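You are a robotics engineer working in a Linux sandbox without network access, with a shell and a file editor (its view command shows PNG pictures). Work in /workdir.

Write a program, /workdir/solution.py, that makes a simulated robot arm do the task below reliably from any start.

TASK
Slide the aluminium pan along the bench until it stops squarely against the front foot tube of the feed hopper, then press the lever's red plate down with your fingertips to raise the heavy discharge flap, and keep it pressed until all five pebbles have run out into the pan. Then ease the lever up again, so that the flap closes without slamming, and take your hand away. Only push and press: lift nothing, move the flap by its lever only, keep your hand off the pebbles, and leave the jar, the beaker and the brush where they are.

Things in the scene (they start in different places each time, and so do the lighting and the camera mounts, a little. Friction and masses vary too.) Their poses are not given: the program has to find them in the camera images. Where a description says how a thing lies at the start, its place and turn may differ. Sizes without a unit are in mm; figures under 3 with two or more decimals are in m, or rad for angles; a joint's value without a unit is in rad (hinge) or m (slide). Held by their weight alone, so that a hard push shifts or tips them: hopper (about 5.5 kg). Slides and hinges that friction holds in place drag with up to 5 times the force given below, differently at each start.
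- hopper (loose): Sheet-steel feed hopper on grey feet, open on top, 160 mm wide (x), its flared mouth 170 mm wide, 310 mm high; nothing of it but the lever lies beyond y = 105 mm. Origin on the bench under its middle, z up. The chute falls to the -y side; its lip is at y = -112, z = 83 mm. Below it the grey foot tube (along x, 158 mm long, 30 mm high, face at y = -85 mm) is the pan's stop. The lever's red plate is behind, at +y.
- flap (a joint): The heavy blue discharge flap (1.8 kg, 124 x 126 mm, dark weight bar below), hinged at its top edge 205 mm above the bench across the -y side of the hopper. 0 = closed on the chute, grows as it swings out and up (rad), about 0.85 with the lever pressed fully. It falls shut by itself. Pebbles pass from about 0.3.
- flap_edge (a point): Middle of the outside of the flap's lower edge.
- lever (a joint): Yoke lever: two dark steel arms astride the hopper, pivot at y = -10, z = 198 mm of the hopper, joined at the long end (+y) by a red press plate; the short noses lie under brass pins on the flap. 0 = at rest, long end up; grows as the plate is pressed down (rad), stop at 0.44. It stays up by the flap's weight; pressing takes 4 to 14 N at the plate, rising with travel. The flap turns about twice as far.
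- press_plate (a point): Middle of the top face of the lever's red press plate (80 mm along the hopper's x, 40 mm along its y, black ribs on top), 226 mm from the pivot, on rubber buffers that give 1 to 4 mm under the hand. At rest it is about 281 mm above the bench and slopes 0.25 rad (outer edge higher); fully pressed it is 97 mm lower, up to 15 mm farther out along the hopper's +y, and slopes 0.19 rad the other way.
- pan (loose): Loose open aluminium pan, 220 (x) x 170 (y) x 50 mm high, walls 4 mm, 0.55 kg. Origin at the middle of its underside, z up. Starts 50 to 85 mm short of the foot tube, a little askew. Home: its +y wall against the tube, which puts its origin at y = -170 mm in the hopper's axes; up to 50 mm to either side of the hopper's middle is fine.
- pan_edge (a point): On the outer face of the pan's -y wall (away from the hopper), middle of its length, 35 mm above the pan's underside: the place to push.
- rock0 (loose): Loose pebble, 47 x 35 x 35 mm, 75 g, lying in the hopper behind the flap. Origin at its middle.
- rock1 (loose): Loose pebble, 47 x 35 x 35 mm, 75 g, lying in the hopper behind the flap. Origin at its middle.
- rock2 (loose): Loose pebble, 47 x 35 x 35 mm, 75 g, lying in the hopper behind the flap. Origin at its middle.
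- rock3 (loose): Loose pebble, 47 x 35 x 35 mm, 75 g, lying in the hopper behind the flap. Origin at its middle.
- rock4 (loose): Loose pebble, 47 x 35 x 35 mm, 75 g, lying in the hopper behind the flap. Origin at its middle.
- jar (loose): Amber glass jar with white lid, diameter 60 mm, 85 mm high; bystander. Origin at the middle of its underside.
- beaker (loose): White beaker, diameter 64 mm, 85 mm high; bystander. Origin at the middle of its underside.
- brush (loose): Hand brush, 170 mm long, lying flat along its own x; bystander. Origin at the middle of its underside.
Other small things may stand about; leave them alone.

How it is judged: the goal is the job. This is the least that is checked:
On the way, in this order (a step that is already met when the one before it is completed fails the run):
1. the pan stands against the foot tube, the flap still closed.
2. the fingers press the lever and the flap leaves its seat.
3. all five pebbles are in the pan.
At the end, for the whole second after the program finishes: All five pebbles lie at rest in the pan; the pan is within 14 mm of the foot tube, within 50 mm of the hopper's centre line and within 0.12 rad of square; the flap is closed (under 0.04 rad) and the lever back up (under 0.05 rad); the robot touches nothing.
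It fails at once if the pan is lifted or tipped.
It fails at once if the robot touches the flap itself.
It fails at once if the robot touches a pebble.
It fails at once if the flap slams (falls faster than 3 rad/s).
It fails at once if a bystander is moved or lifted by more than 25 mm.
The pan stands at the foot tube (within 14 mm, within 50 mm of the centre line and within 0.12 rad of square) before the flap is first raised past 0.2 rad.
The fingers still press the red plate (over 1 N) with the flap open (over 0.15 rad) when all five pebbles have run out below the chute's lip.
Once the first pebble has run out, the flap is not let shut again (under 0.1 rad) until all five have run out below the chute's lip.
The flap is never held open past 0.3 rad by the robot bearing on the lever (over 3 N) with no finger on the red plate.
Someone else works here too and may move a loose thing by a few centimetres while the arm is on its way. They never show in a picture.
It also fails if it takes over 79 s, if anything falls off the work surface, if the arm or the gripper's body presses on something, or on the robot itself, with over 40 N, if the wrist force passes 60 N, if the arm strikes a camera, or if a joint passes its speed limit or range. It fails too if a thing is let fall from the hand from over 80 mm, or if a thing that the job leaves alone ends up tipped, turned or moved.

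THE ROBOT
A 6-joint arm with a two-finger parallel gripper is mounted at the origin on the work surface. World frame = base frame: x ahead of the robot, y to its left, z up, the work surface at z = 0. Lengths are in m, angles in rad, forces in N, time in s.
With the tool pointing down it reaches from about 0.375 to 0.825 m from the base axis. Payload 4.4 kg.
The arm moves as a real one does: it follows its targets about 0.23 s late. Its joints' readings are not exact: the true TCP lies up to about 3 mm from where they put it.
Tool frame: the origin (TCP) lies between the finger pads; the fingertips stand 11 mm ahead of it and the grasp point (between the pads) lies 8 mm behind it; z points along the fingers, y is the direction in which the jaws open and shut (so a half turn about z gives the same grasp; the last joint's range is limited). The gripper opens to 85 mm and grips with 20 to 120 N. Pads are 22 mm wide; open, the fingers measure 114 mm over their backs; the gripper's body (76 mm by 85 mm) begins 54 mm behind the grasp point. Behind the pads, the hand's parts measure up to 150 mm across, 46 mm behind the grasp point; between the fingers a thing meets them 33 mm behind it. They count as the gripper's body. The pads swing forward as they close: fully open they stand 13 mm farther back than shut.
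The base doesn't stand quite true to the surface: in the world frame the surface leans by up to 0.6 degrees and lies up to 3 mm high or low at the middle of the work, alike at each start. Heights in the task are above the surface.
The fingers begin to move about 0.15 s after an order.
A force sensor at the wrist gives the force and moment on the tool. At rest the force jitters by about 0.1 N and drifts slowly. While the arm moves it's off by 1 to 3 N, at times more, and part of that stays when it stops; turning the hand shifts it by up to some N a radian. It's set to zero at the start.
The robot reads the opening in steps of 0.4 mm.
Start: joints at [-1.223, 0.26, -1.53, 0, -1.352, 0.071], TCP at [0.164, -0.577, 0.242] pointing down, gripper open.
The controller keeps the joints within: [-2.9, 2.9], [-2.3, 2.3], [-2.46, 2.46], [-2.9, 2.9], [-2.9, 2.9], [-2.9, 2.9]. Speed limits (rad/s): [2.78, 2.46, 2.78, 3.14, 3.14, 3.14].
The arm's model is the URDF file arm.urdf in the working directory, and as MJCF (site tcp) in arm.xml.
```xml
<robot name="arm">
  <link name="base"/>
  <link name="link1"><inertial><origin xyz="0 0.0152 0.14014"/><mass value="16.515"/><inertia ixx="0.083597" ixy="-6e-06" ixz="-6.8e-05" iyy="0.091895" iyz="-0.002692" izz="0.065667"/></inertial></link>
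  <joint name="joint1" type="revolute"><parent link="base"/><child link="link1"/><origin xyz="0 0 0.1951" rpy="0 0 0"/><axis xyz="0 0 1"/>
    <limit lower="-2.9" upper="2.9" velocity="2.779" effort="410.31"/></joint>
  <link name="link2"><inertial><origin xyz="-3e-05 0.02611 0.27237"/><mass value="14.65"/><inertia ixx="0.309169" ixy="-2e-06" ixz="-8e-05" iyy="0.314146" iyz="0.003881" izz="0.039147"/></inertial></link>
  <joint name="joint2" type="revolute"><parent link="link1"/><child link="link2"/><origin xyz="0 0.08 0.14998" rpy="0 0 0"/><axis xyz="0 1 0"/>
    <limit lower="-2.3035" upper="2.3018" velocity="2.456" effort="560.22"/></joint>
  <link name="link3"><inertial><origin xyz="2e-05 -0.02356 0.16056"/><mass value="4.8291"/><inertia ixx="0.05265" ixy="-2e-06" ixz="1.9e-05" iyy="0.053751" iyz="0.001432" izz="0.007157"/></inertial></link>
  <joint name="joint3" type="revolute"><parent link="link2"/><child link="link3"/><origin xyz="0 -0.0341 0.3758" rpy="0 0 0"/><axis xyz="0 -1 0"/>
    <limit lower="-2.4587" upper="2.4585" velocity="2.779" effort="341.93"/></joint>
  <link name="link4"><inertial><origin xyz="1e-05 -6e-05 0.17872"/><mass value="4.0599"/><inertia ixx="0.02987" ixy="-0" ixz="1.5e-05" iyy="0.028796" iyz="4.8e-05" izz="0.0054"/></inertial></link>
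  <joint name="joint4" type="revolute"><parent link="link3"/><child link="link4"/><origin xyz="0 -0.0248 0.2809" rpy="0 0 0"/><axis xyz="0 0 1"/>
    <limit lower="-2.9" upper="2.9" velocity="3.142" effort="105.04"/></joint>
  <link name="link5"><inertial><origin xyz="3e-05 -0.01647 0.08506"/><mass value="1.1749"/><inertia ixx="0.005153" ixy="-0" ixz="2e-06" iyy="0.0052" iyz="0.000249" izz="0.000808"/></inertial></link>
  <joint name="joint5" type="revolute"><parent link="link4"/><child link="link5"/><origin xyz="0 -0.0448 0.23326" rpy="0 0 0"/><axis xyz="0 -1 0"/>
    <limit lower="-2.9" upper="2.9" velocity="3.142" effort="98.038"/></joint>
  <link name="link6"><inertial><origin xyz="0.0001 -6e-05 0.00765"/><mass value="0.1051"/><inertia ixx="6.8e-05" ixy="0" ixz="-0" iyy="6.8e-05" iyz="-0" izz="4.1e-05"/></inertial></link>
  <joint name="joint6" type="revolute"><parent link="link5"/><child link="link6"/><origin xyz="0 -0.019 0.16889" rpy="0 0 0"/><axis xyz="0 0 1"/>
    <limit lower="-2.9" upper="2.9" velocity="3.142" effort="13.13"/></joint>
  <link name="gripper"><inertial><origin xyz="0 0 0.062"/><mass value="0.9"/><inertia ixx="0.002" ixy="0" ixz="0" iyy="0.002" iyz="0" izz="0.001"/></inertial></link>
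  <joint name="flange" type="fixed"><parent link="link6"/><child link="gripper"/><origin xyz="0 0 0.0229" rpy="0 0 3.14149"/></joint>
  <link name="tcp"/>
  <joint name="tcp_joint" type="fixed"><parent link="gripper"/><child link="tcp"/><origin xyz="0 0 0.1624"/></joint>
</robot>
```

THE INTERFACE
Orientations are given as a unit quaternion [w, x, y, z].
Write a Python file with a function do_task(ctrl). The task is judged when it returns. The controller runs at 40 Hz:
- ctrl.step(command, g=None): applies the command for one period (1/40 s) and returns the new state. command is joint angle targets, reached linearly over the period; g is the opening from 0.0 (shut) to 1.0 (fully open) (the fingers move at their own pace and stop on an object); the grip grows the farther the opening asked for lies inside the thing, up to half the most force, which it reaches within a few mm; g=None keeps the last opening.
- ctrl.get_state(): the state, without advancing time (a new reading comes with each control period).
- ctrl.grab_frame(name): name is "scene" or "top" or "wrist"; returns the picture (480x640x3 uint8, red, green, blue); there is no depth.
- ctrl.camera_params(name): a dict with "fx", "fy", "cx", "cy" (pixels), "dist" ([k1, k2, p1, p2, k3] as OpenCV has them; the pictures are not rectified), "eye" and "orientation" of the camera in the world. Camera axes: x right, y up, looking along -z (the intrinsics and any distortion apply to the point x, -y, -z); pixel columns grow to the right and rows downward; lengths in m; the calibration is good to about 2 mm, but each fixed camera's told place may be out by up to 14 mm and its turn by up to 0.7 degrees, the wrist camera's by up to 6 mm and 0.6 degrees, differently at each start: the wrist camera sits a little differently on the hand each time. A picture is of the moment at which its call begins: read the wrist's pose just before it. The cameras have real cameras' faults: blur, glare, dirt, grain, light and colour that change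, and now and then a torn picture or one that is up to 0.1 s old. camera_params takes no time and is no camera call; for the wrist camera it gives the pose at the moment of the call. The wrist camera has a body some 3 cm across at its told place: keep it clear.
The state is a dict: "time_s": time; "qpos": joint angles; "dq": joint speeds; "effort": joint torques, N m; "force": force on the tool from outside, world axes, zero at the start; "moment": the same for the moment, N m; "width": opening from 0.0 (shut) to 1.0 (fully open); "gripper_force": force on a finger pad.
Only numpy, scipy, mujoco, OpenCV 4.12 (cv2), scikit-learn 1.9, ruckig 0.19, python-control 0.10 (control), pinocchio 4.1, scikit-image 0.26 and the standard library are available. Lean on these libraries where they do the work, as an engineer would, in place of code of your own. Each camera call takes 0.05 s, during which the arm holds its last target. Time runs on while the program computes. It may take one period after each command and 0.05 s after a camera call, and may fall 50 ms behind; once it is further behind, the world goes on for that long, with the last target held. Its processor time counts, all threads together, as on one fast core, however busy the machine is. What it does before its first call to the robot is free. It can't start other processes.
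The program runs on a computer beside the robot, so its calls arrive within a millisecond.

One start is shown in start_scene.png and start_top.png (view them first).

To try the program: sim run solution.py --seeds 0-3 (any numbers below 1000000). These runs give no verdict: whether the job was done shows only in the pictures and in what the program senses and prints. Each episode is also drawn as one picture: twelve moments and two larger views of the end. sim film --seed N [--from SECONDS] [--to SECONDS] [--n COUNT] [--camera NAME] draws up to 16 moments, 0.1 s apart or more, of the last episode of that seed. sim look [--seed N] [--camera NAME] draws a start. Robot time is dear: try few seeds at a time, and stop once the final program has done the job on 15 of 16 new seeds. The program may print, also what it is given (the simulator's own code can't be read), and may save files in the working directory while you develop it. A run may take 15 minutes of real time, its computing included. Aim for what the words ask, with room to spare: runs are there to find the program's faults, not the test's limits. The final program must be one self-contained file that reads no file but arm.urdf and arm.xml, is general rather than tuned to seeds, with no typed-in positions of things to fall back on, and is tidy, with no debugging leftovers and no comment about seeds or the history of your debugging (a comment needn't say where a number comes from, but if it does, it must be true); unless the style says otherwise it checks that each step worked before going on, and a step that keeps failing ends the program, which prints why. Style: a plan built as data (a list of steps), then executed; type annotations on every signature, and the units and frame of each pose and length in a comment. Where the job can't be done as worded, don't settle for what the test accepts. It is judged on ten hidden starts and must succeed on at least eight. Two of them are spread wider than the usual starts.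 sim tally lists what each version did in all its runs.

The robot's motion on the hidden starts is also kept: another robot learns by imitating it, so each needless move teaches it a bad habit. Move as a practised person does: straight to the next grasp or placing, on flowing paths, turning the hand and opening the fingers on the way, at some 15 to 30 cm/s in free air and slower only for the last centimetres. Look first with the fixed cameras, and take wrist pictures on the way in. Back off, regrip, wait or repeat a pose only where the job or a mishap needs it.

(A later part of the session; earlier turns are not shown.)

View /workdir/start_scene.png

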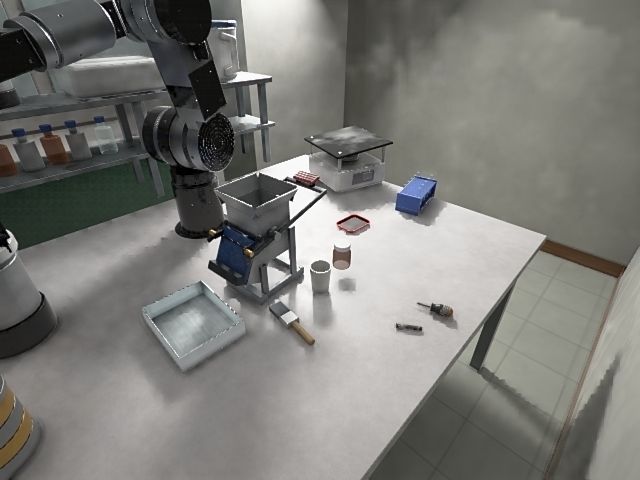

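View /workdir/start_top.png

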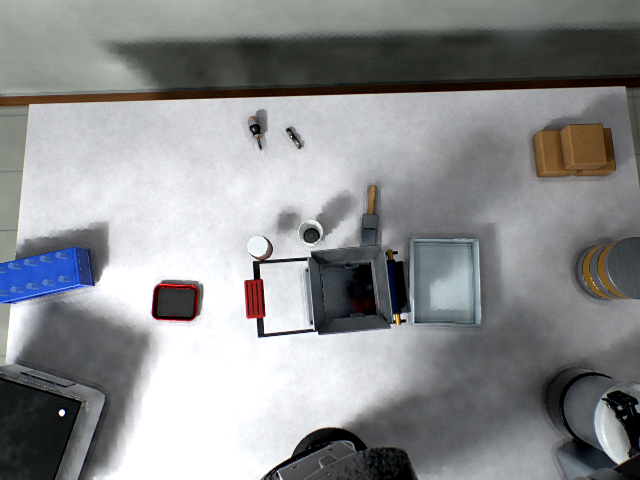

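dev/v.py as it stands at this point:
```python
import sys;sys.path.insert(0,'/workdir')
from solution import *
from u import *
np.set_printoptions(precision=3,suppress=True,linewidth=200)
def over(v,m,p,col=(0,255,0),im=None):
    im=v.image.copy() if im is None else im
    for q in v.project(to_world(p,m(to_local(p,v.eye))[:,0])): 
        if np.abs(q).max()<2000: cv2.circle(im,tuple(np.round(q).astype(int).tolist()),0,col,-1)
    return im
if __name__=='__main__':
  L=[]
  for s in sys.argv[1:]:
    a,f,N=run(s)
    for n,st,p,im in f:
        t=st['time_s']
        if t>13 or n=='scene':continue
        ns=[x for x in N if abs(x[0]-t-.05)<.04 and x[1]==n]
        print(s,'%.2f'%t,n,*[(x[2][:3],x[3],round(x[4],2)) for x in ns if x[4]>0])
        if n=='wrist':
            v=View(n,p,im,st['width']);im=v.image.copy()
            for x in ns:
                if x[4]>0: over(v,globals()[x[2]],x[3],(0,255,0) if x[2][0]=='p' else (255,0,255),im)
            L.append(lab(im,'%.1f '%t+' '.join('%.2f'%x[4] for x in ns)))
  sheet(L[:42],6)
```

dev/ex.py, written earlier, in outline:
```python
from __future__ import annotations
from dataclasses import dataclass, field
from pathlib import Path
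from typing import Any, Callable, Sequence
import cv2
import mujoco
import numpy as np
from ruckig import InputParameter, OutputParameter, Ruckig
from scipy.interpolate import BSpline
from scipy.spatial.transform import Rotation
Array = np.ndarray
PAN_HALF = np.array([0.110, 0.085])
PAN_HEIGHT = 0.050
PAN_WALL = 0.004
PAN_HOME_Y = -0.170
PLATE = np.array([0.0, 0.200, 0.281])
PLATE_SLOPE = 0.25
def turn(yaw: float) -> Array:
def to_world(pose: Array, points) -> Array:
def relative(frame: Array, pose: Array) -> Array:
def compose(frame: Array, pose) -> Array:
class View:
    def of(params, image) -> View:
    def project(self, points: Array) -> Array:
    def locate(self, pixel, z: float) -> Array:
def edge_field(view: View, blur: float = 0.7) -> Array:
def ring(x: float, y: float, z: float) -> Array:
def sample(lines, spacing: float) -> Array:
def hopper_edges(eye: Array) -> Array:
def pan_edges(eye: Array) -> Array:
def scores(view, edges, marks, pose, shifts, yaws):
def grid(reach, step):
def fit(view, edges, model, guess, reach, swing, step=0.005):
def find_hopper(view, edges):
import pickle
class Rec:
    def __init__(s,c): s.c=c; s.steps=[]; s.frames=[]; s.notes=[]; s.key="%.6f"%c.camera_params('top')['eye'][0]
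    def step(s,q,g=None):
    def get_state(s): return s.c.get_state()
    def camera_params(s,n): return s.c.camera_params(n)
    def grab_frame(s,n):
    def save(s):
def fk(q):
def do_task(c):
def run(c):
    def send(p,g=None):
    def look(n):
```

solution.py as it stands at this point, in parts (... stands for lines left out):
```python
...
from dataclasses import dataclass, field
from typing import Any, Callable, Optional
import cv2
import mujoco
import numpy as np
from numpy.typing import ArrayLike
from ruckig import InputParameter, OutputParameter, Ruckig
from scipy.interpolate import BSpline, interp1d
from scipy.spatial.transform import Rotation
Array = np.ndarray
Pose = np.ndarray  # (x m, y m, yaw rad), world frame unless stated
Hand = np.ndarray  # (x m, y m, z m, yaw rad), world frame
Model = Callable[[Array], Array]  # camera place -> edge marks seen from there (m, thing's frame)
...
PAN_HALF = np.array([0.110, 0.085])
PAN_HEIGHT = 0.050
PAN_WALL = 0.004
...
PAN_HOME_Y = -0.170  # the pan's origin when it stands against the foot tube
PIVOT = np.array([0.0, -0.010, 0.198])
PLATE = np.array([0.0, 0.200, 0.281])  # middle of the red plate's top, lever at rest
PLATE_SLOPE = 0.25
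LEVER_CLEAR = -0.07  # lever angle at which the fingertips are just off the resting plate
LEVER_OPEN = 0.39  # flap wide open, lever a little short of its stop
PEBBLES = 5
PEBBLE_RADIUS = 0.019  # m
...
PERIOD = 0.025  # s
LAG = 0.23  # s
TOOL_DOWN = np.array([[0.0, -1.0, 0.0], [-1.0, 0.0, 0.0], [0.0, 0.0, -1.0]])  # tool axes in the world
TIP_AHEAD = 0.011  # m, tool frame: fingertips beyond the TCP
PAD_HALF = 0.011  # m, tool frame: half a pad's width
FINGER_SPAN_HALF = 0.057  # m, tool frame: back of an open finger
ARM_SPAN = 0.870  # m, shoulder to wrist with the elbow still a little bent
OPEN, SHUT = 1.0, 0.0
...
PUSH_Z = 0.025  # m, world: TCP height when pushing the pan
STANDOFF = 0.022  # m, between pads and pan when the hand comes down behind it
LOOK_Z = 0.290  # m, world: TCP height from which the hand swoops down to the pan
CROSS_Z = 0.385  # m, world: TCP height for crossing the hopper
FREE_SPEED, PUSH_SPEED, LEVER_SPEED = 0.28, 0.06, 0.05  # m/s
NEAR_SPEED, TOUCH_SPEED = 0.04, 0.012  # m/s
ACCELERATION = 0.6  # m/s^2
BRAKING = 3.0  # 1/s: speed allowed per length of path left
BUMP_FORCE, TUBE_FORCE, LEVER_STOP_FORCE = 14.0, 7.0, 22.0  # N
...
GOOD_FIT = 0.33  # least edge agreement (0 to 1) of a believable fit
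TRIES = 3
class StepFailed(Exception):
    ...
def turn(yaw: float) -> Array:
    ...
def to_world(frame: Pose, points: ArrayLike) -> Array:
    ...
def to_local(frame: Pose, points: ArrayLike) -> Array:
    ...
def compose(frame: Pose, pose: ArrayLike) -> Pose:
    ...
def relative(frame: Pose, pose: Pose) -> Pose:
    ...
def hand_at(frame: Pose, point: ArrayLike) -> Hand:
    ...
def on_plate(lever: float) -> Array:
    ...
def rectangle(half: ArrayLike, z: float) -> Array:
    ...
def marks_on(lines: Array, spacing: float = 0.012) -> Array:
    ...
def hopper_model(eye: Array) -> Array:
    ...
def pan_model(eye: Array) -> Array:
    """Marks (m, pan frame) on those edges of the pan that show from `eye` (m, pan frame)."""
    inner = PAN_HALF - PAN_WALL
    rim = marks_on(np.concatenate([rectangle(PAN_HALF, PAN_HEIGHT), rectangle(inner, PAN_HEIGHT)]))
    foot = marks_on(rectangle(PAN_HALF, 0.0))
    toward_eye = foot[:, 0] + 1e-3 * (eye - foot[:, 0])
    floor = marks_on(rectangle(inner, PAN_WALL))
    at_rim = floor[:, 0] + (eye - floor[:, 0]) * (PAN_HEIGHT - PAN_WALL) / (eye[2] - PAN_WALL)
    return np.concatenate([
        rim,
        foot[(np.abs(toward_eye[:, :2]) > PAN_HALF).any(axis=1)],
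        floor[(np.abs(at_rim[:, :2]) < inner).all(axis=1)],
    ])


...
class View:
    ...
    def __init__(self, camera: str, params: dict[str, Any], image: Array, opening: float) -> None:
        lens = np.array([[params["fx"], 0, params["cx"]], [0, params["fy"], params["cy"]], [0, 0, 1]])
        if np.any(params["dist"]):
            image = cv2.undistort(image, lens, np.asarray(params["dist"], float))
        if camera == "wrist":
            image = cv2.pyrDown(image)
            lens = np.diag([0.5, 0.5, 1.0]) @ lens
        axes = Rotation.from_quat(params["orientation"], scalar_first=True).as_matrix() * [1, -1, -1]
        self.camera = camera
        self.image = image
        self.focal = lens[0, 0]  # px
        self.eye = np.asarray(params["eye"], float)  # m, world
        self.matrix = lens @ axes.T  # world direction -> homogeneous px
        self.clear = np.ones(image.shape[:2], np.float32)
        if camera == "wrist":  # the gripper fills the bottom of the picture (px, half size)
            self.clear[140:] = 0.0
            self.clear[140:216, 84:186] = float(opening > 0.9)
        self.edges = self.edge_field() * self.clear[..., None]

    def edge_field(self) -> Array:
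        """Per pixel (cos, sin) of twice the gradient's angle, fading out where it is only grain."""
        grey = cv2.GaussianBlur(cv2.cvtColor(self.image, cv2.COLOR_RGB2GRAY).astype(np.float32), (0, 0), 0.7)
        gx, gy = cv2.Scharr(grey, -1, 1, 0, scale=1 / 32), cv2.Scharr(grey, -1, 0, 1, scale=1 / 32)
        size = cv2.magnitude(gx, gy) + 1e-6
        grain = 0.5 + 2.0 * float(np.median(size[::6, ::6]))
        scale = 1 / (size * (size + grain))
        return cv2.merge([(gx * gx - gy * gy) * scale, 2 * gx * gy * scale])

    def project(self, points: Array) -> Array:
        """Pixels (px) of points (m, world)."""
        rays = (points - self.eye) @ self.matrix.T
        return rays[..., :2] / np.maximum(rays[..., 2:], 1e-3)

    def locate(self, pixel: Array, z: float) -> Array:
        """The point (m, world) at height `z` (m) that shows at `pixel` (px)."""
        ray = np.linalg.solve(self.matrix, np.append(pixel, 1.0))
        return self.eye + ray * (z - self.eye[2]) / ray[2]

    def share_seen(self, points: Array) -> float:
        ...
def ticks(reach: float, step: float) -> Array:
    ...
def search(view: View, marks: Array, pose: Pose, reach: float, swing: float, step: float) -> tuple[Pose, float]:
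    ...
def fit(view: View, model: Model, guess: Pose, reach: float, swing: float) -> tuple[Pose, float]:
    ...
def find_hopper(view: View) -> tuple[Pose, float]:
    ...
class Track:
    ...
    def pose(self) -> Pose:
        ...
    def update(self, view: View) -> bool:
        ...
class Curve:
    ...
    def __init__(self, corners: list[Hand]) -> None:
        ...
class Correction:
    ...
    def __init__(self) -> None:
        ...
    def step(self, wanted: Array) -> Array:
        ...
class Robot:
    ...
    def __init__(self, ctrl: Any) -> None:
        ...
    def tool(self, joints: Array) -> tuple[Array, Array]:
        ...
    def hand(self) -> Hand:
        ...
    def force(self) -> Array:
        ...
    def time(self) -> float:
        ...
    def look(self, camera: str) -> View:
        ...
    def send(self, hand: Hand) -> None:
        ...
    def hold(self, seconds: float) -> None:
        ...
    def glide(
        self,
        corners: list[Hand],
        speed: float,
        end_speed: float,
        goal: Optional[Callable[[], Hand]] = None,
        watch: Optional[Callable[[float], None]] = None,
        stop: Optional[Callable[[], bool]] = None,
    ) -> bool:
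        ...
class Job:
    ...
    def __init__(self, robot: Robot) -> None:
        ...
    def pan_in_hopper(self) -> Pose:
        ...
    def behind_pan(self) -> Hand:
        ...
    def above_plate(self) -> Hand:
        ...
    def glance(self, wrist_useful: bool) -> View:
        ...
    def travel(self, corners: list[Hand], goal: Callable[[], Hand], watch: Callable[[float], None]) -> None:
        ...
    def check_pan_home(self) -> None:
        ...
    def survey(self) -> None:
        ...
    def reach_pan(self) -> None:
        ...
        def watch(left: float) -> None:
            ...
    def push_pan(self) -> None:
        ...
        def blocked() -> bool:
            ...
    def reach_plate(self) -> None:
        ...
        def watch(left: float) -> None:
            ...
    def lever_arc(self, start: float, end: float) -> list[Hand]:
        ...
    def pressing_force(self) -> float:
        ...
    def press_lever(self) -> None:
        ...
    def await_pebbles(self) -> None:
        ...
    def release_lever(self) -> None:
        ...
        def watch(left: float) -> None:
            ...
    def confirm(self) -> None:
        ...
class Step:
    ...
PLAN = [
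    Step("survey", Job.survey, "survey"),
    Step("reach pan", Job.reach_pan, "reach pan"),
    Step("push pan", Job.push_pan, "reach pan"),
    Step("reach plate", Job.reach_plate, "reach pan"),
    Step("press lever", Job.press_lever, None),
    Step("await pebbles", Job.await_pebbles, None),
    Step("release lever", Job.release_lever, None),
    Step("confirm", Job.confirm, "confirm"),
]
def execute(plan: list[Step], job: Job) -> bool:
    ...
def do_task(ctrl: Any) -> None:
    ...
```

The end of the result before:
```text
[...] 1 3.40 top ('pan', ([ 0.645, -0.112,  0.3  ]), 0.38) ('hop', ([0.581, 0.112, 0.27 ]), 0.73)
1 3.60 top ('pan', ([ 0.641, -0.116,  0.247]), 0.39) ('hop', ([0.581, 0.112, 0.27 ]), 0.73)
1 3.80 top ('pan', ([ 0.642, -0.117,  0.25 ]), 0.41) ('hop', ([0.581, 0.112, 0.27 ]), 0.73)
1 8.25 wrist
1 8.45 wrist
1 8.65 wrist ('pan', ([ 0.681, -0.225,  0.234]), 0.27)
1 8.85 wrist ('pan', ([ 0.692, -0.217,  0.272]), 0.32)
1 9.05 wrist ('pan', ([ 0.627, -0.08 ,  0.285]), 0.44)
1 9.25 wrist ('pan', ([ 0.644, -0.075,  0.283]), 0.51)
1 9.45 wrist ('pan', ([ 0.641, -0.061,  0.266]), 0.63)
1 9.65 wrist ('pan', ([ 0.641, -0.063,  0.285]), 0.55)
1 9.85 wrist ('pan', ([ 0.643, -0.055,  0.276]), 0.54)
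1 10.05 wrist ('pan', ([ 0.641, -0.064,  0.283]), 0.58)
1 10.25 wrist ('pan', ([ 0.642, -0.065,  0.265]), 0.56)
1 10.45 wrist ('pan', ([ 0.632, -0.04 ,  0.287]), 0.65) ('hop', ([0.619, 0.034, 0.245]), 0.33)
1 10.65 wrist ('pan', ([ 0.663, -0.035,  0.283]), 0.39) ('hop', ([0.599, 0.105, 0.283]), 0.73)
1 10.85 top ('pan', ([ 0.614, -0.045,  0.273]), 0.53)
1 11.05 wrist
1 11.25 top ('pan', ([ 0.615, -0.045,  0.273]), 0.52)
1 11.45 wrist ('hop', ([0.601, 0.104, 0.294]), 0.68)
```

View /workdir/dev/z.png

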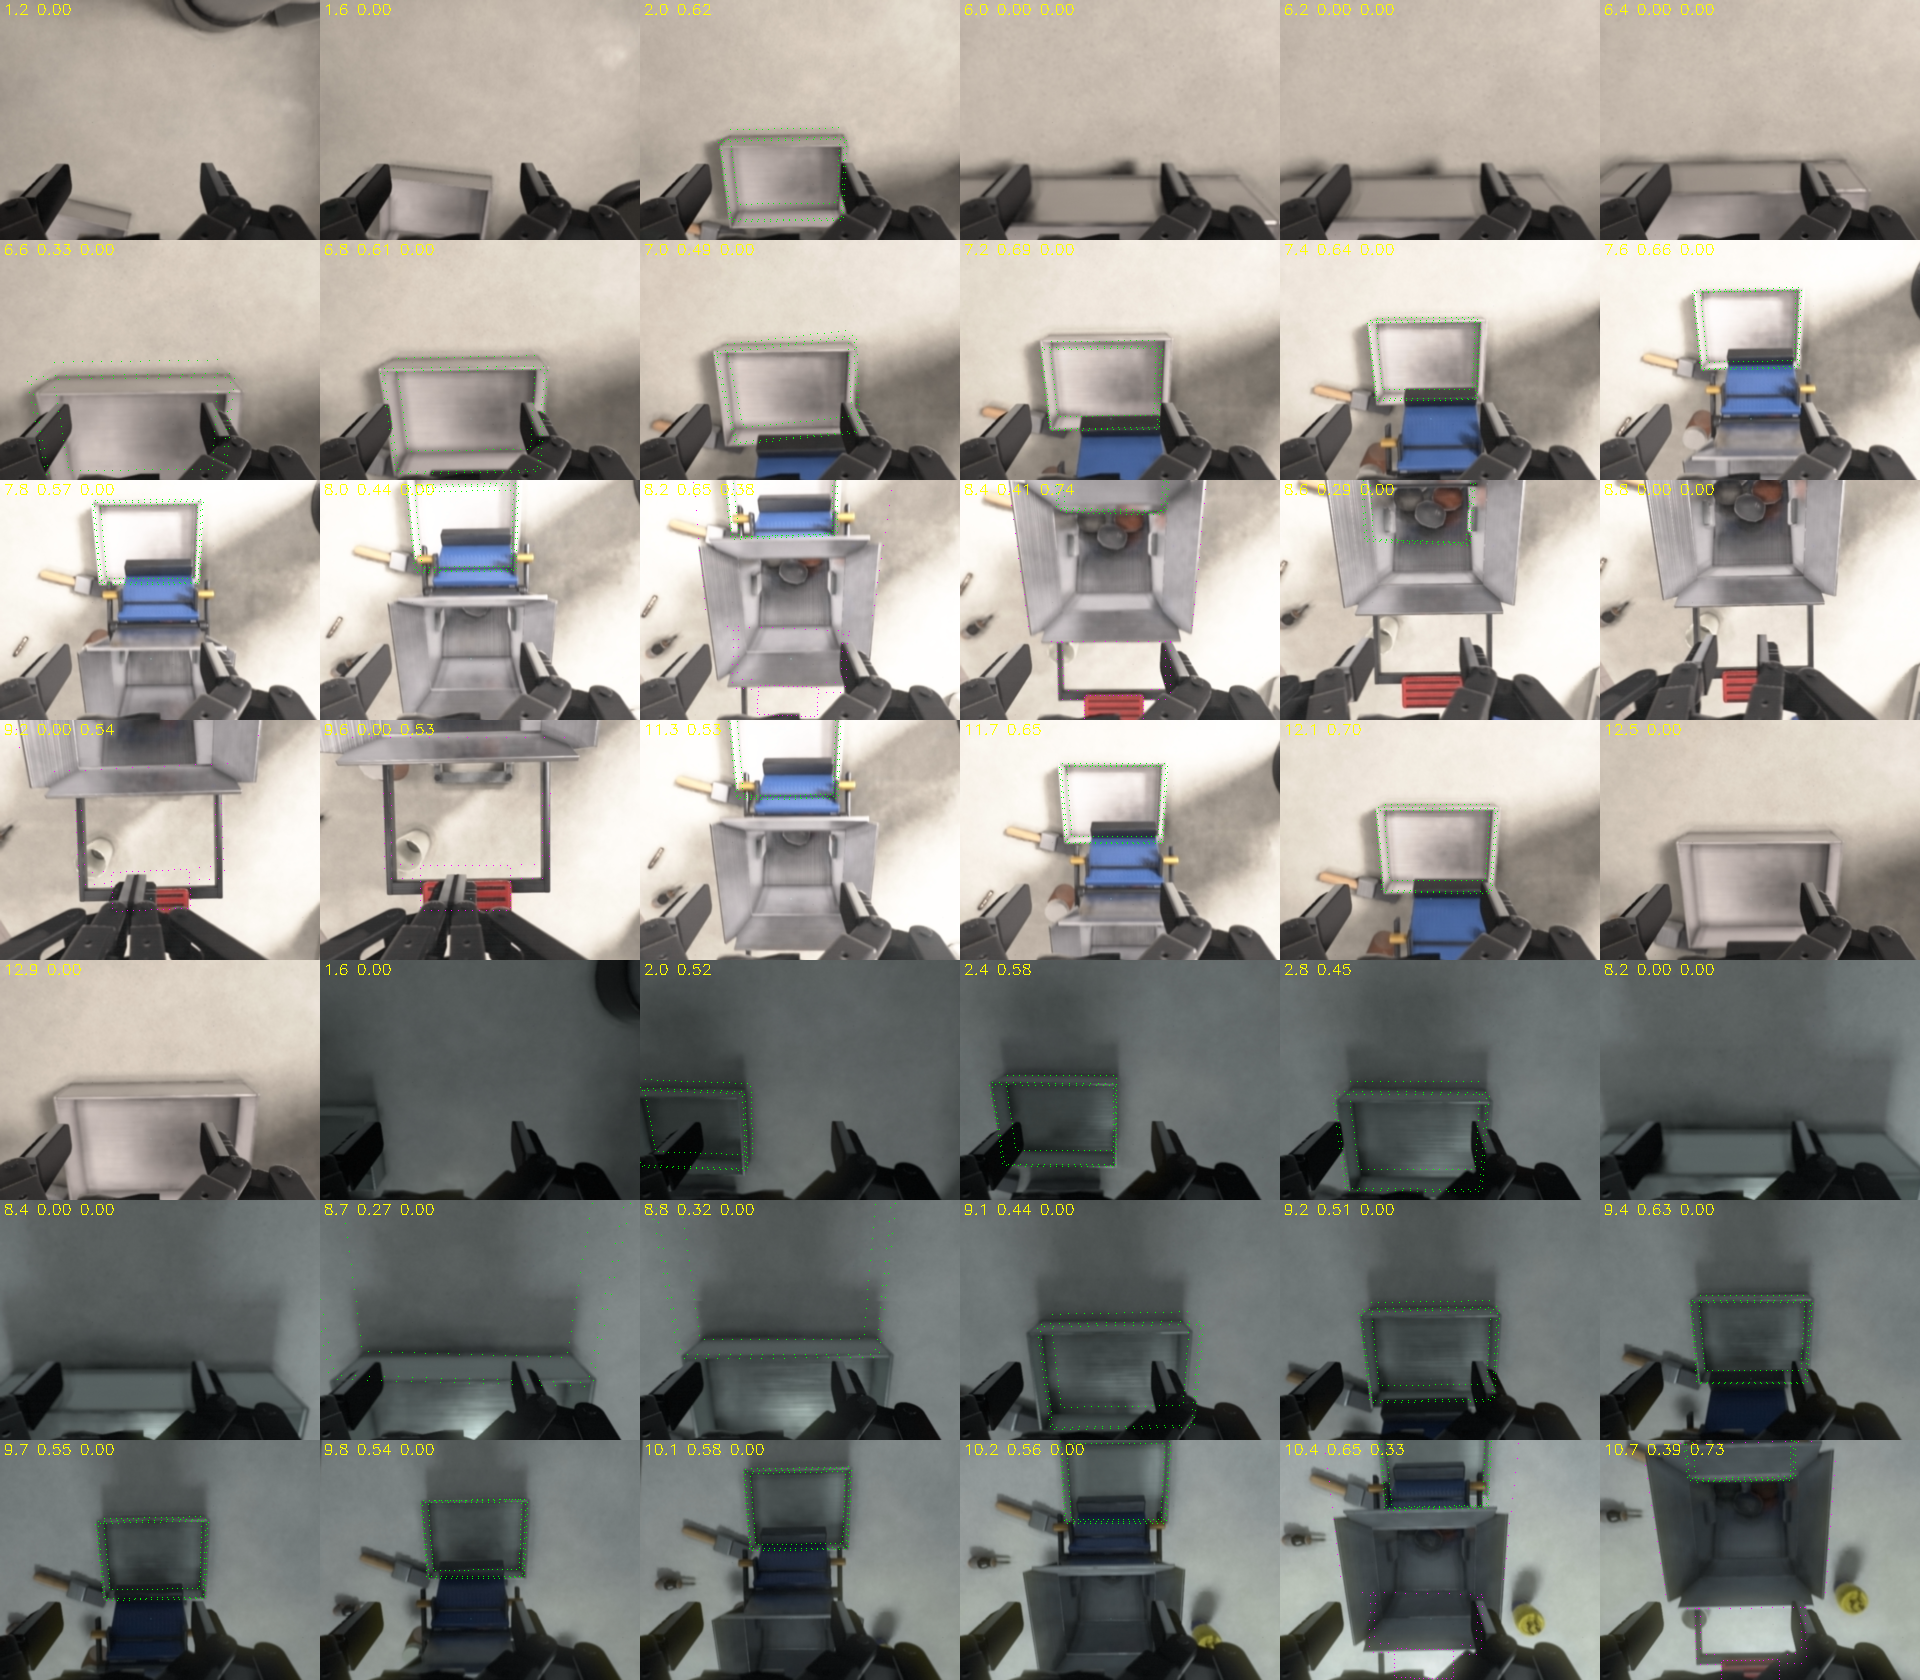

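```bash
cd /workdir/dev; cat > e1.py <<'E'
from v import *
L=[]
for s,t,g in((0,2.05,[.447,-.102,-.27]),(0,7.22,[.47,-.05,-.31]),(1,2.8,[.66,-.13,.27]),(1,0.2,[.64,-.11,.27])):
    a,f,N=run(s);n,st,p,im=min(f,key=lambda x:abs(x[1]['time_s']-t));v=View(n,p,im,1);g=np.array(g)
    m=pan_model(to_local(g,v.eye));po,sc=search(v,m,g,.025,.08,.0012);print(po,sc,fit(v,pan_model,g,.07,.2))
    c=tuple(v.project(to_world(g,[0,0,.03])).round());w=160 if n=='wrist' else 120
    cr=lambda x:cv2.resize(cv2.getRectSubPix(x,(w+1,w*3//4+1),c),(640,480),interpolation=cv2.INTER_NEAREST)
    e=(np.linalg.norm(v.edges,axis=2)*255).astype('u1')
    L+=[cv2.normalize(cr(v.image),None,0,255,cv2.NORM_MINMAX),cr(cv2.merge([e]*3)),cr(over(v,pan_model,po))]
sheet(L,3)
E
python3 e1.py
```

View /workdir/dev/z.png

```text
[ 0.446 -0.112 -0.24 ] 0.3148516391186004 (array([ 0.446, -0.112, -0.24 ]), 0.6163827196170457)
[ 0.488 -0.03  -0.31 ] 0.5725065130936472 (array([ 0.488, -0.03 , -0.31 ]), 0.6873795492771064)
[ 0.648 -0.147  0.26 ] 0.19453917158410905 (array([ 0.66, -0.13,  0.27]), 0.0)
[ 0.632 -0.111  0.27 ] 0.6598413785298666 (array([ 0.632, -0.111,  0.266]), 0.6623918612798055)
```

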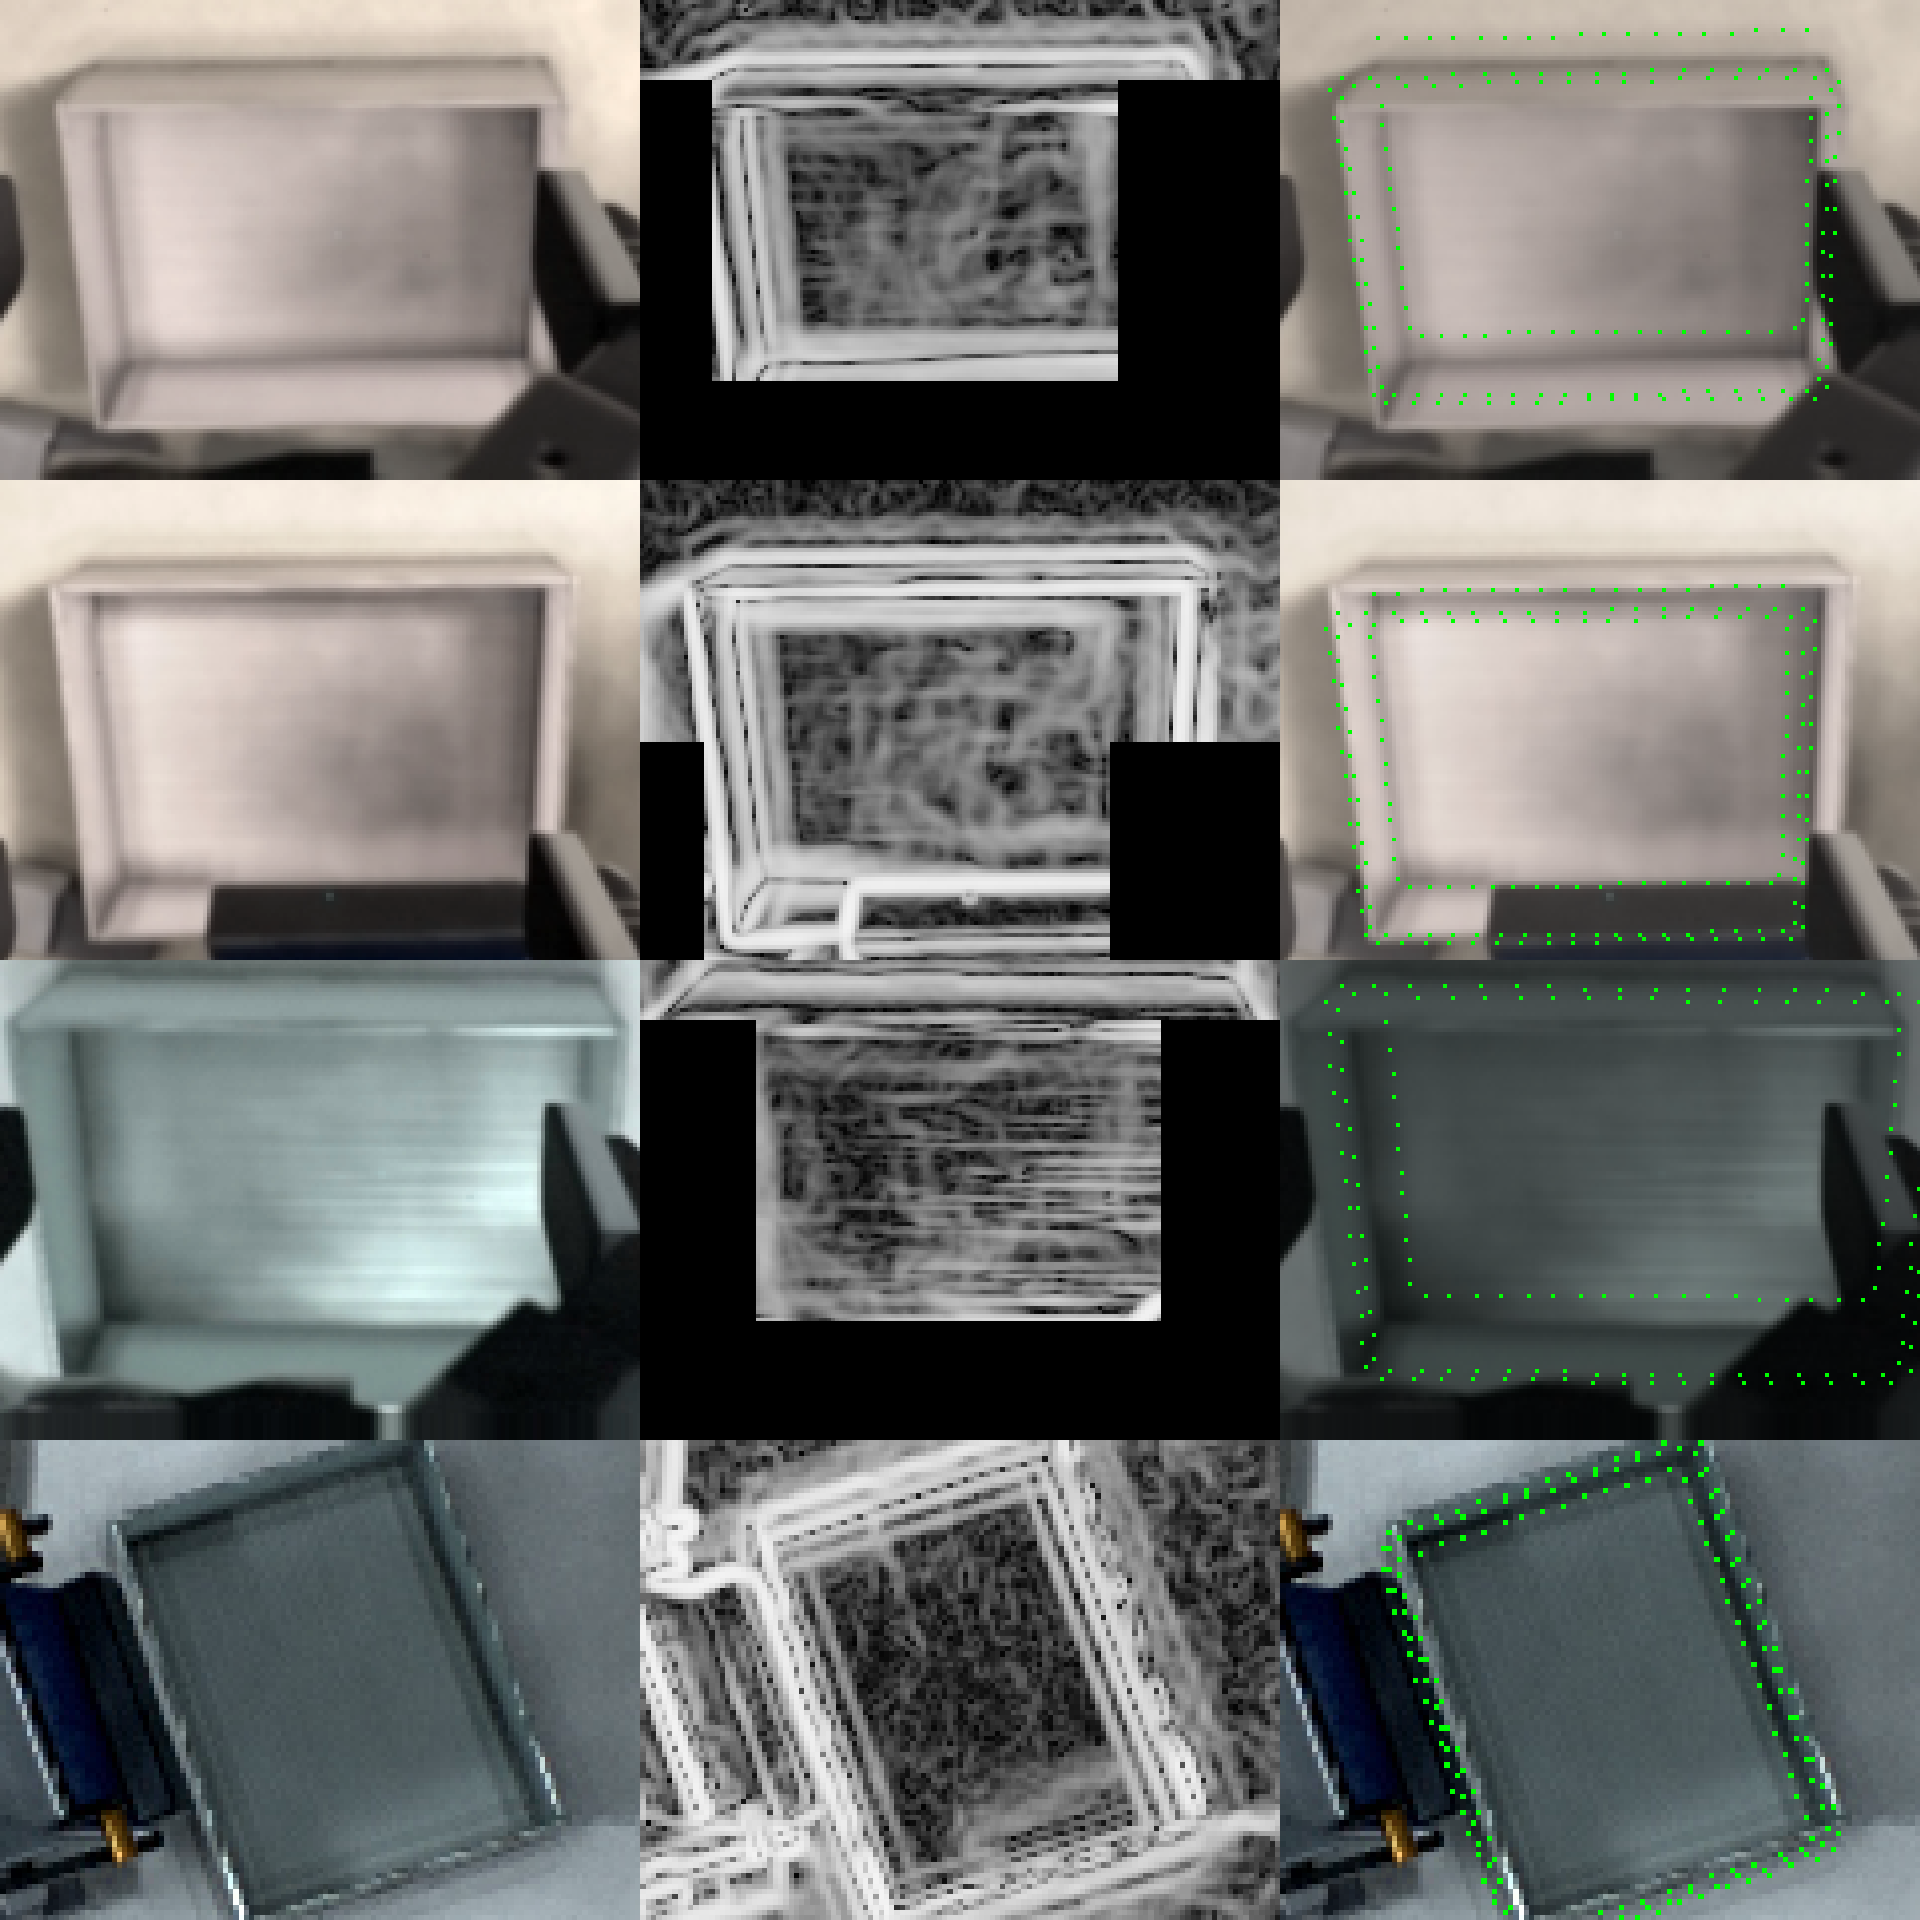

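```bash
cd /workdir; python3 - <<'E'
import re
s=open('solution.py').read()
a=s.index('    def edge_field');b=s.index('    def project')
s=s[:a]+'''    def edge_field(self) -> Array:
        """Per pixel (cos, sin) of twice the angle across a sharp step or thin line, times its strength.

        Strength runs from 0 to 1, measured against the contrast nearby and the picture's grain.
        """
        grey = cv2.cvtColor(self.image, cv2.COLOR_RGB2GRAY).astype(np.float32)
        band = cv2.GaussianBlur(grey, (0, 0), 0.7) - cv2.GaussianBlur(grey, (0, 0), 2.0)
        gx, gy = cv2.Scharr(band, -1, 1, 0, scale=1 / 32), cv2.Scharr(band, -1, 0, 1, scale=1 / 32)
        xx, yy, xy = (cv2.GaussianBlur(a * b, (0, 0), 0.8) for a, b in ((gx, gx), (gy, gy), (gx, gy)))
        size = cv2.sqrt(xx + yy + 1e-6)
        grain = 0.2 + 2.0 * float(np.median(size[::6, ::6]))
        scale = 1 / (size * (size + cv2.blur(size, (15, 15)) + grain))
        return cv2.merge([(xx - yy) * scale, 2 * xy * scale])

'''+s[b:]
a=s.index('        if camera == "wrist":  # the gripper');b=s.index('        self.edges =')
s=s[:a]+'''        if camera == "wrist":
            cv2.fillPoly(self.clear, [np.array(OPEN_GRIPPER if opening > 0.9 else CLOSING_GRIPPER)], 0.0)
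'''+s[b:]
s=s.replace('TRIES = 3\n','''TRIES = 3
# What the gripper hides of the wrist picture: outlines in px at half size.
OPEN_GRIPPER = [(0, 240), (0, 192), (55, 155), (75, 155), (75, 190), (45, 229), (180, 229),
                (197, 205), (197, 155), (220, 155), (255, 190), (320, 200), (320, 240)]
CLOSING_GRIPPER = [(0, 240), (0, 192), (70, 145), (200, 145), (320, 200), (320, 240)]
''')
s=s.replace('rim = marks_on(np.concatenate([rectangle(PAN_HALF, PAN_HEIGHT), rectangle(inner, PAN_HEIGHT)]))','rim = marks_on(rectangle(PAN_HALF - PAN_WALL / 2, PAN_HEIGHT), 0.007)')
open('solution.py','w').write(s)
E
cd dev; cat > e2.py <<'E'
from v import *
from ex import fk
import time
for s in sys.argv[1:]:
    a,f,N=run(s);n,st,p,im=f[0];v=View(n,p,im,1);h,sc=find_hopper(v);p0,sp=fit(v,pan_model,compose(h,[0,-.24,0]),.09,.5)
    print('seed',s,h,round(sc,2),relative(h,p0),round(sp,2))
    Y=np.array([[x[2]['time_s'],*to_local(h,fk(x[2]['qpos'])[0])] for x in a]);Y=Y[Y[:,3]<.03];tp,_,y,_=Y[Y[:,2].argmax()];print(' truth home y',round(y+.096,3))
    for n,st,p,im in f:
        t=st['time_s'];x=to_local(h,fk(st['qpos'])[0])
        if t<1.5 or n=='scene' or t>tp+(4.2 if s!='9' else 8):continue
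        v=View(n,p,im,st['width']);r=[fit(v,pan_model,p0 if t<tp else compose(h,[0,-.17,0]),.07,.2),fit(v,hopper_model,h,.07,.2)]
        if r[0][1]+r[1][1]>0: print(' %5.2f %-5s y%.2f z%.2f'%(t,n,x[1],x[2]),*['| %4.0f %4.0f %6.3f  %.2f'%(*(relative(h,q)*[1e3,1e3,1]),c) if c else '|'+' '*23 for q,c in r])
E
python3 e2.py 0 1 2 9
```

```text
seed 0 [ 0.509  0.119 -0.318] 0.46 [ 0.014 -0.228  0.061] 0.5
 truth home y -0.178
  1.65 wrist y-0.48 z0.29 |   13 -224  0.066  0.48 |                       
  1.85 top   y-0.43 z0.28 |   15 -228  0.057  0.49 |   -0   -1  0.000  0.46
  2.05 wrist y-0.39 z0.26 |   13 -225  0.065  0.47 |                       
  2.25 top   y-0.36 z0.22 |   15 -228  0.056  0.31 |   -0   -1  0.000  0.46
  2.45 top   y-0.35 z0.17 |   15 -230  0.057  0.37 |   -0   -1  0.000  0.45
  2.65 top   y-0.36 z0.11 |   15 -230  0.072  0.39 |   -0   -0  0.000  0.45
  2.85 top   y-0.36 z0.07 |   16 -229  0.078  0.41 |   -0   -1  0.000  0.45
  3.05 top   y-0.36 z0.05 |   16 -230  0.083  0.42 |    0    0  0.000  0.45
  6.62 wrist y-0.28 z0.13 |   13 -172  0.008  0.42 |                       
  6.83 wrist y-0.28 z0.19 |   14 -171  0.004  0.48 |                       
  7.03 wrist y-0.27 z0.24 |   17 -171  0.000  0.41 |                       
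  7.22 wrist y-0.25 z0.30 |   25 -147  0.000  0.42 |                       
  7.42 wrist y-0.22 z0.34 |   20 -157  0.019  0.45 |                       
  7.62 wrist y-0.17 z0.38 |   20 -172  0.006  0.45 |                       
  7.83 wrist y-0.12 z0.39 |   21 -168 -0.004  0.37 |                       
  8.03 wrist y-0.06 z0.39 |   20 -147  0.003  0.31 |                       
  8.22 wrist y-0.01 z0.39 |   20 -153  0.020  0.41 |   -8    2  0.000  0.45
  8.43 wrist y0.05 z0.39 |    0 -156 -0.006  0.23 |   -8    0  0.004  0.49
  9.03 top   y0.11 z0.37 |   21 -169 -0.019  0.45 |   -1    1 -0.009  0.28
  9.43 top   y0.15 z0.33 |   21 -170 -0.019  0.45 |   -0    1  0.000  0.30
  9.82 top   y0.17 z0.31 |   21 -169 -0.017  0.44 |   -1    0 -0.009  0.33
seed 1 [0.583 0.114 0.278] 0.48 [-0.007 -0.239 -0.017] 0.39
 truth home y -0.19
  1.80 top   y-0.43 z0.29 |   -6 -238 -0.017  0.39 |    0    0  0.000  0.48
  2.00 wrist y-0.41 z0.29 |    9 -255 -0.031  0.43 |                       
  2.20 top   y-0.39 z0.29 |   -7 -238 -0.013  0.40 |    1   -0  0.004  0.48
  2.40 wrist y-0.38 z0.28 |    8 -256 -0.022  0.41 |                       
  2.60 top   y-0.38 z0.25 |   -6 -237 -0.027  0.35 |    1   -0  0.008  0.48
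  2.80 wrist y-0.38 z0.20 |    3 -254 -0.022  0.43 |                       
  3.00 top   y-0.38 z0.16 |   -6 -238 -0.017  0.29 |    1   -0  0.008  0.48
  3.20 top   y-0.38 z0.11 |   -5 -238 -0.013  0.25 |    1   -1  0.004  0.48
  3.40 top   y-0.38 z0.07 |   -5 -238 -0.013  0.25 |   -0   -0  0.000  0.48
  3.60 top   y-0.38 z0.05 |   -6 -238 -0.031  0.26 |    1   -1  0.004  0.48
  3.80 top   y-0.39 z0.04 |   -5 -237 -0.027  0.27 |    1   -1  0.004  0.48
  9.05 wrist y-0.30 z0.19 |    2 -188 -0.009  0.39 |                       
  9.25 wrist y-0.29 z0.25 |    8 -184 -0.009  0.35 |                       
  9.45 wrist y-0.27 z0.30 |    8 -185 -0.009  0.40 |                       
  9.65 wrist y-0.24 z0.35 |    4 -185 -0.013  0.35 |                       
  9.85 wrist y-0.20 z0.38 |    7 -177 -0.009  0.36 |                       
 10.05 wrist y-0.14 z0.39 |    8 -189  0.008  0.37 |                       
 10.25 wrist y-0.09 z0.39 |    9 -181 -0.008  0.25 |                       
 10.45 wrist y-0.03 z0.39 |    7 -154 -0.002  0.39 |   14  -12  0.013  0.45
 10.65 wrist y0.02 z0.39 |   -5 -231  0.017  0.29 |   14  -12  0.005  0.42
 10.85 top   y0.08 z0.39 |   -5 -169  0.004  0.37 |   -0    1 -0.004  0.40
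 11.25 top   y0.15 z0.36 |   -5 -169  0.004  0.37 |   -0   -1 -0.008  0.40
seed 2 [ 0.552 -0.011 -0.267] 0.42 [ 0.01  -0.238 -0.101] 0.38
 truth home y -0.178
  1.60 top   y-0.42 z0.28 |    9 -238 -0.101  0.38 |   -0    0  0.000  0.42
  1.80 wrist y-0.39 z0.26 |   -3 -232 -0.105  0.43 |                       
  2.00 top   y-0.37 z0.22 |    9 -238 -0.101  0.37 |   -0    0  0.000  0.42
  2.20 wrist y-0.37 z0.16 |   -7 -255 -0.109  0.28 |                       
  2.40 top   y-0.37 z0.11 |   10 -237 -0.099  0.37 |   -0    0  0.000  0.42
  2.60 top   y-0.38 z0.07 |   10 -237 -0.095  0.35 |   -0    0  0.000  0.41
  2.80 top   y-0.38 z0.05 |   10 -237 -0.087  0.35 |    1    1  0.004  0.41
  4.10 top   y-0.34 z0.03 |    8 -231 -0.077  0.23 |   -0    0  0.000  0.41
  4.30 top   y-0.35 z0.04 |    7 -238 -0.094  0.26 |   -0    0  0.000  0.41
  4.70 top   y-0.35 z0.14 |    7 -231 -0.077  0.30 |   -0    0  0.000  0.43
  4.90 wrist y-0.35 z0.19 |   -8 -227 -0.092  0.40 |                       
  5.10 top   y-0.36 z0.25 |    7 -232 -0.086  0.35 |    0    1  0.000  0.42
  5.30 wrist y-0.37 z0.27 |   -6 -227 -0.096  0.42 |                       
  5.50 top   y-0.37 z0.23 |    7 -232 -0.086  0.36 |   -0    0  0.000  0.43
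  5.70 wrist y-0.37 z0.17 |   -7 -226 -0.101  0.34 |                       
  5.90 top   y-0.37 z0.12 |    7 -232 -0.086  0.34 |   -0    0  0.000  0.42
  6.10 top   y-0.37 z0.07 |    7 -231 -0.077  0.32 |   -0    0  0.000  0.41
  6.30 top   y-0.37 z0.05 |    8 -231 -0.072  0.31 |   -0    0  0.000  0.41
  9.93 wrist y-0.27 z0.19 |  -11 -175 -0.016  0.30 |                       
 10.12 wrist y-0.26 z0.25 |  -14 -170 -0.017  0.38 |                       
 10.32 wrist y-0.25 z0.30 |  -15 -175 -0.017  0.41 |                       
 10.53 wrist y-0.22 z0.34 |  -16 -173 -0.017  0.36 |                       
 10.72 wrist y-0.17 z0.37 |  -17 -176 -0.017  0.38 |                       
 10.93 wrist y-0.12 z0.38 |  -17 -175  0.004  0.37 |                       
 11.12 wrist y-0.06 z0.39 |  -18 -152  0.034  0.25 |                       
 11.32 wrist y-0.01 z0.39 |  -19 -118  0.031  0.31 |  -10  -73 -0.083  0.21
 11.53 wrist y0.05 z0.39 |   12 -154  0.007  0.26 |  -11   -1 -0.004  0.45
 12.12 top   y0.12 z0.37 |   -0 -179 -0.017  0.32 |    1    1  0.017  0.23
 12.53 top   y0.15 z0.32 |   -0 -180 -0.027  0.31 |    0    0  0.000  0.30
seed 9 [0.479 0.053 0.163] 0.4 [ 0.01  -0.229  0.108] 0.32
 truth home y -0.175
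  1.92 top   y-0.43 z0.25 |   13 -228  0.116  0.31 |   -1   -0  0.000  0.37
  2.12 wrist y-0.41 z0.25 |   -1 -228  0.112  0.45 |                       
  2.52 wrist y-0.37 z0.25 |    1 -228  0.103  0.46 |                       
  2.82 top   y-0.36 z0.24 |    9 -228  0.094  0.26 |    0    0  0.000  0.37
  3.02 wrist y-0.36 z0.24 |   -1 -228  0.103  0.49 |                       
  3.42 wrist y-0.36 z0.19 |   -3 -227  0.108  0.45 |                       
  3.62 top   y-0.36 z0.16 |   13 -227  0.108  0.27 |    0    0  0.000  0.37
  4.59 top   y-0.36 z0.12 |   14 -228  0.125  0.23 |    0    0  0.000  0.37
  5.39 top   y-0.36 z0.07 |    9 -228  0.090  0.19 |   -0   -0  0.000  0.37
 13.24 top   y-0.29 z0.03 |   23 -173  0.033  0.18 |   -1    1  0.000  0.38
 14.04 top   y-0.29 z0.13 |   21 -173  0.028  0.20 |   -1    0  0.004  0.38
 14.24 wrist y-0.28 z0.18 |    7 -174  0.005  0.50 |                       
 14.64 wrist y-0.27 z0.29 |    9 -175  0.018  0.45 |                       
 14.84 top   y-0.27 z0.33 |   18 -173  0.000  0.20 |   -1    0  0.004  0.38
 15.04 wrist y-0.26 z0.36 |   11 -180  0.055  0.40 |                       
 15.27 top   y-0.26 z0.38 |   21 -173  0.022  0.21 |   -1    1  0.000  0.38
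 15.47 wrist y-0.26 z0.38 |   11 -180  0.063  0.39 |                       
 15.87 wrist y-0.22 z0.38 |    9 -176  0.019  0.41 |                       
 16.07 top   y-0.19 z0.38 |   21 -211 -0.292  0.15 |   -1   -0  0.000  0.37
 16.27 wrist y-0.16 z0.38 |    7 -175  0.015  0.38 |                       
 16.67 wrist y-0.07 z0.38 |    7 -146 -0.008  0.25 |                       
 16.87 top   y-0.03 z0.38 |   18 -173  0.019  0.36 |    8    1  0.019  0.11
 17.07 wrist y0.01 z0.38 |    8 -142  0.007  0.31 |  -13   -1  0.018  0.46
 17.47 wrist y0.10 z0.38 |                        |  -12   -3  0.027  0.48
 17.67 top   y0.13 z0.38 |   21 -173  0.018  0.37 |   -1    0 -0.008  0.25
 17.87 wrist y0.16 z0.38 |                        |  -14   -4  0.019  0.49
 18.64 wrist y0.19 z0.38 |                        |  -15   -4  0.014  0.48
 18.84 top   y0.19 z0.38 |   21 -173  0.018  0.38 |   -1    1  0.000  0.32
 19.04 wrist y0.19 z0.38 |                        |  -13   -6  0.023  0.44
 19.44 wrist y0.19 z0.36 |                        |  -16   -2  0.008  0.45
 19.64 top   y0.19 z0.35 |   21 -173  0.018  0.38 |   -0    1  0.004  0.31
 19.84 wrist y0.20 z0.34 |                        |  -15   -3  0.024  0.49
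```

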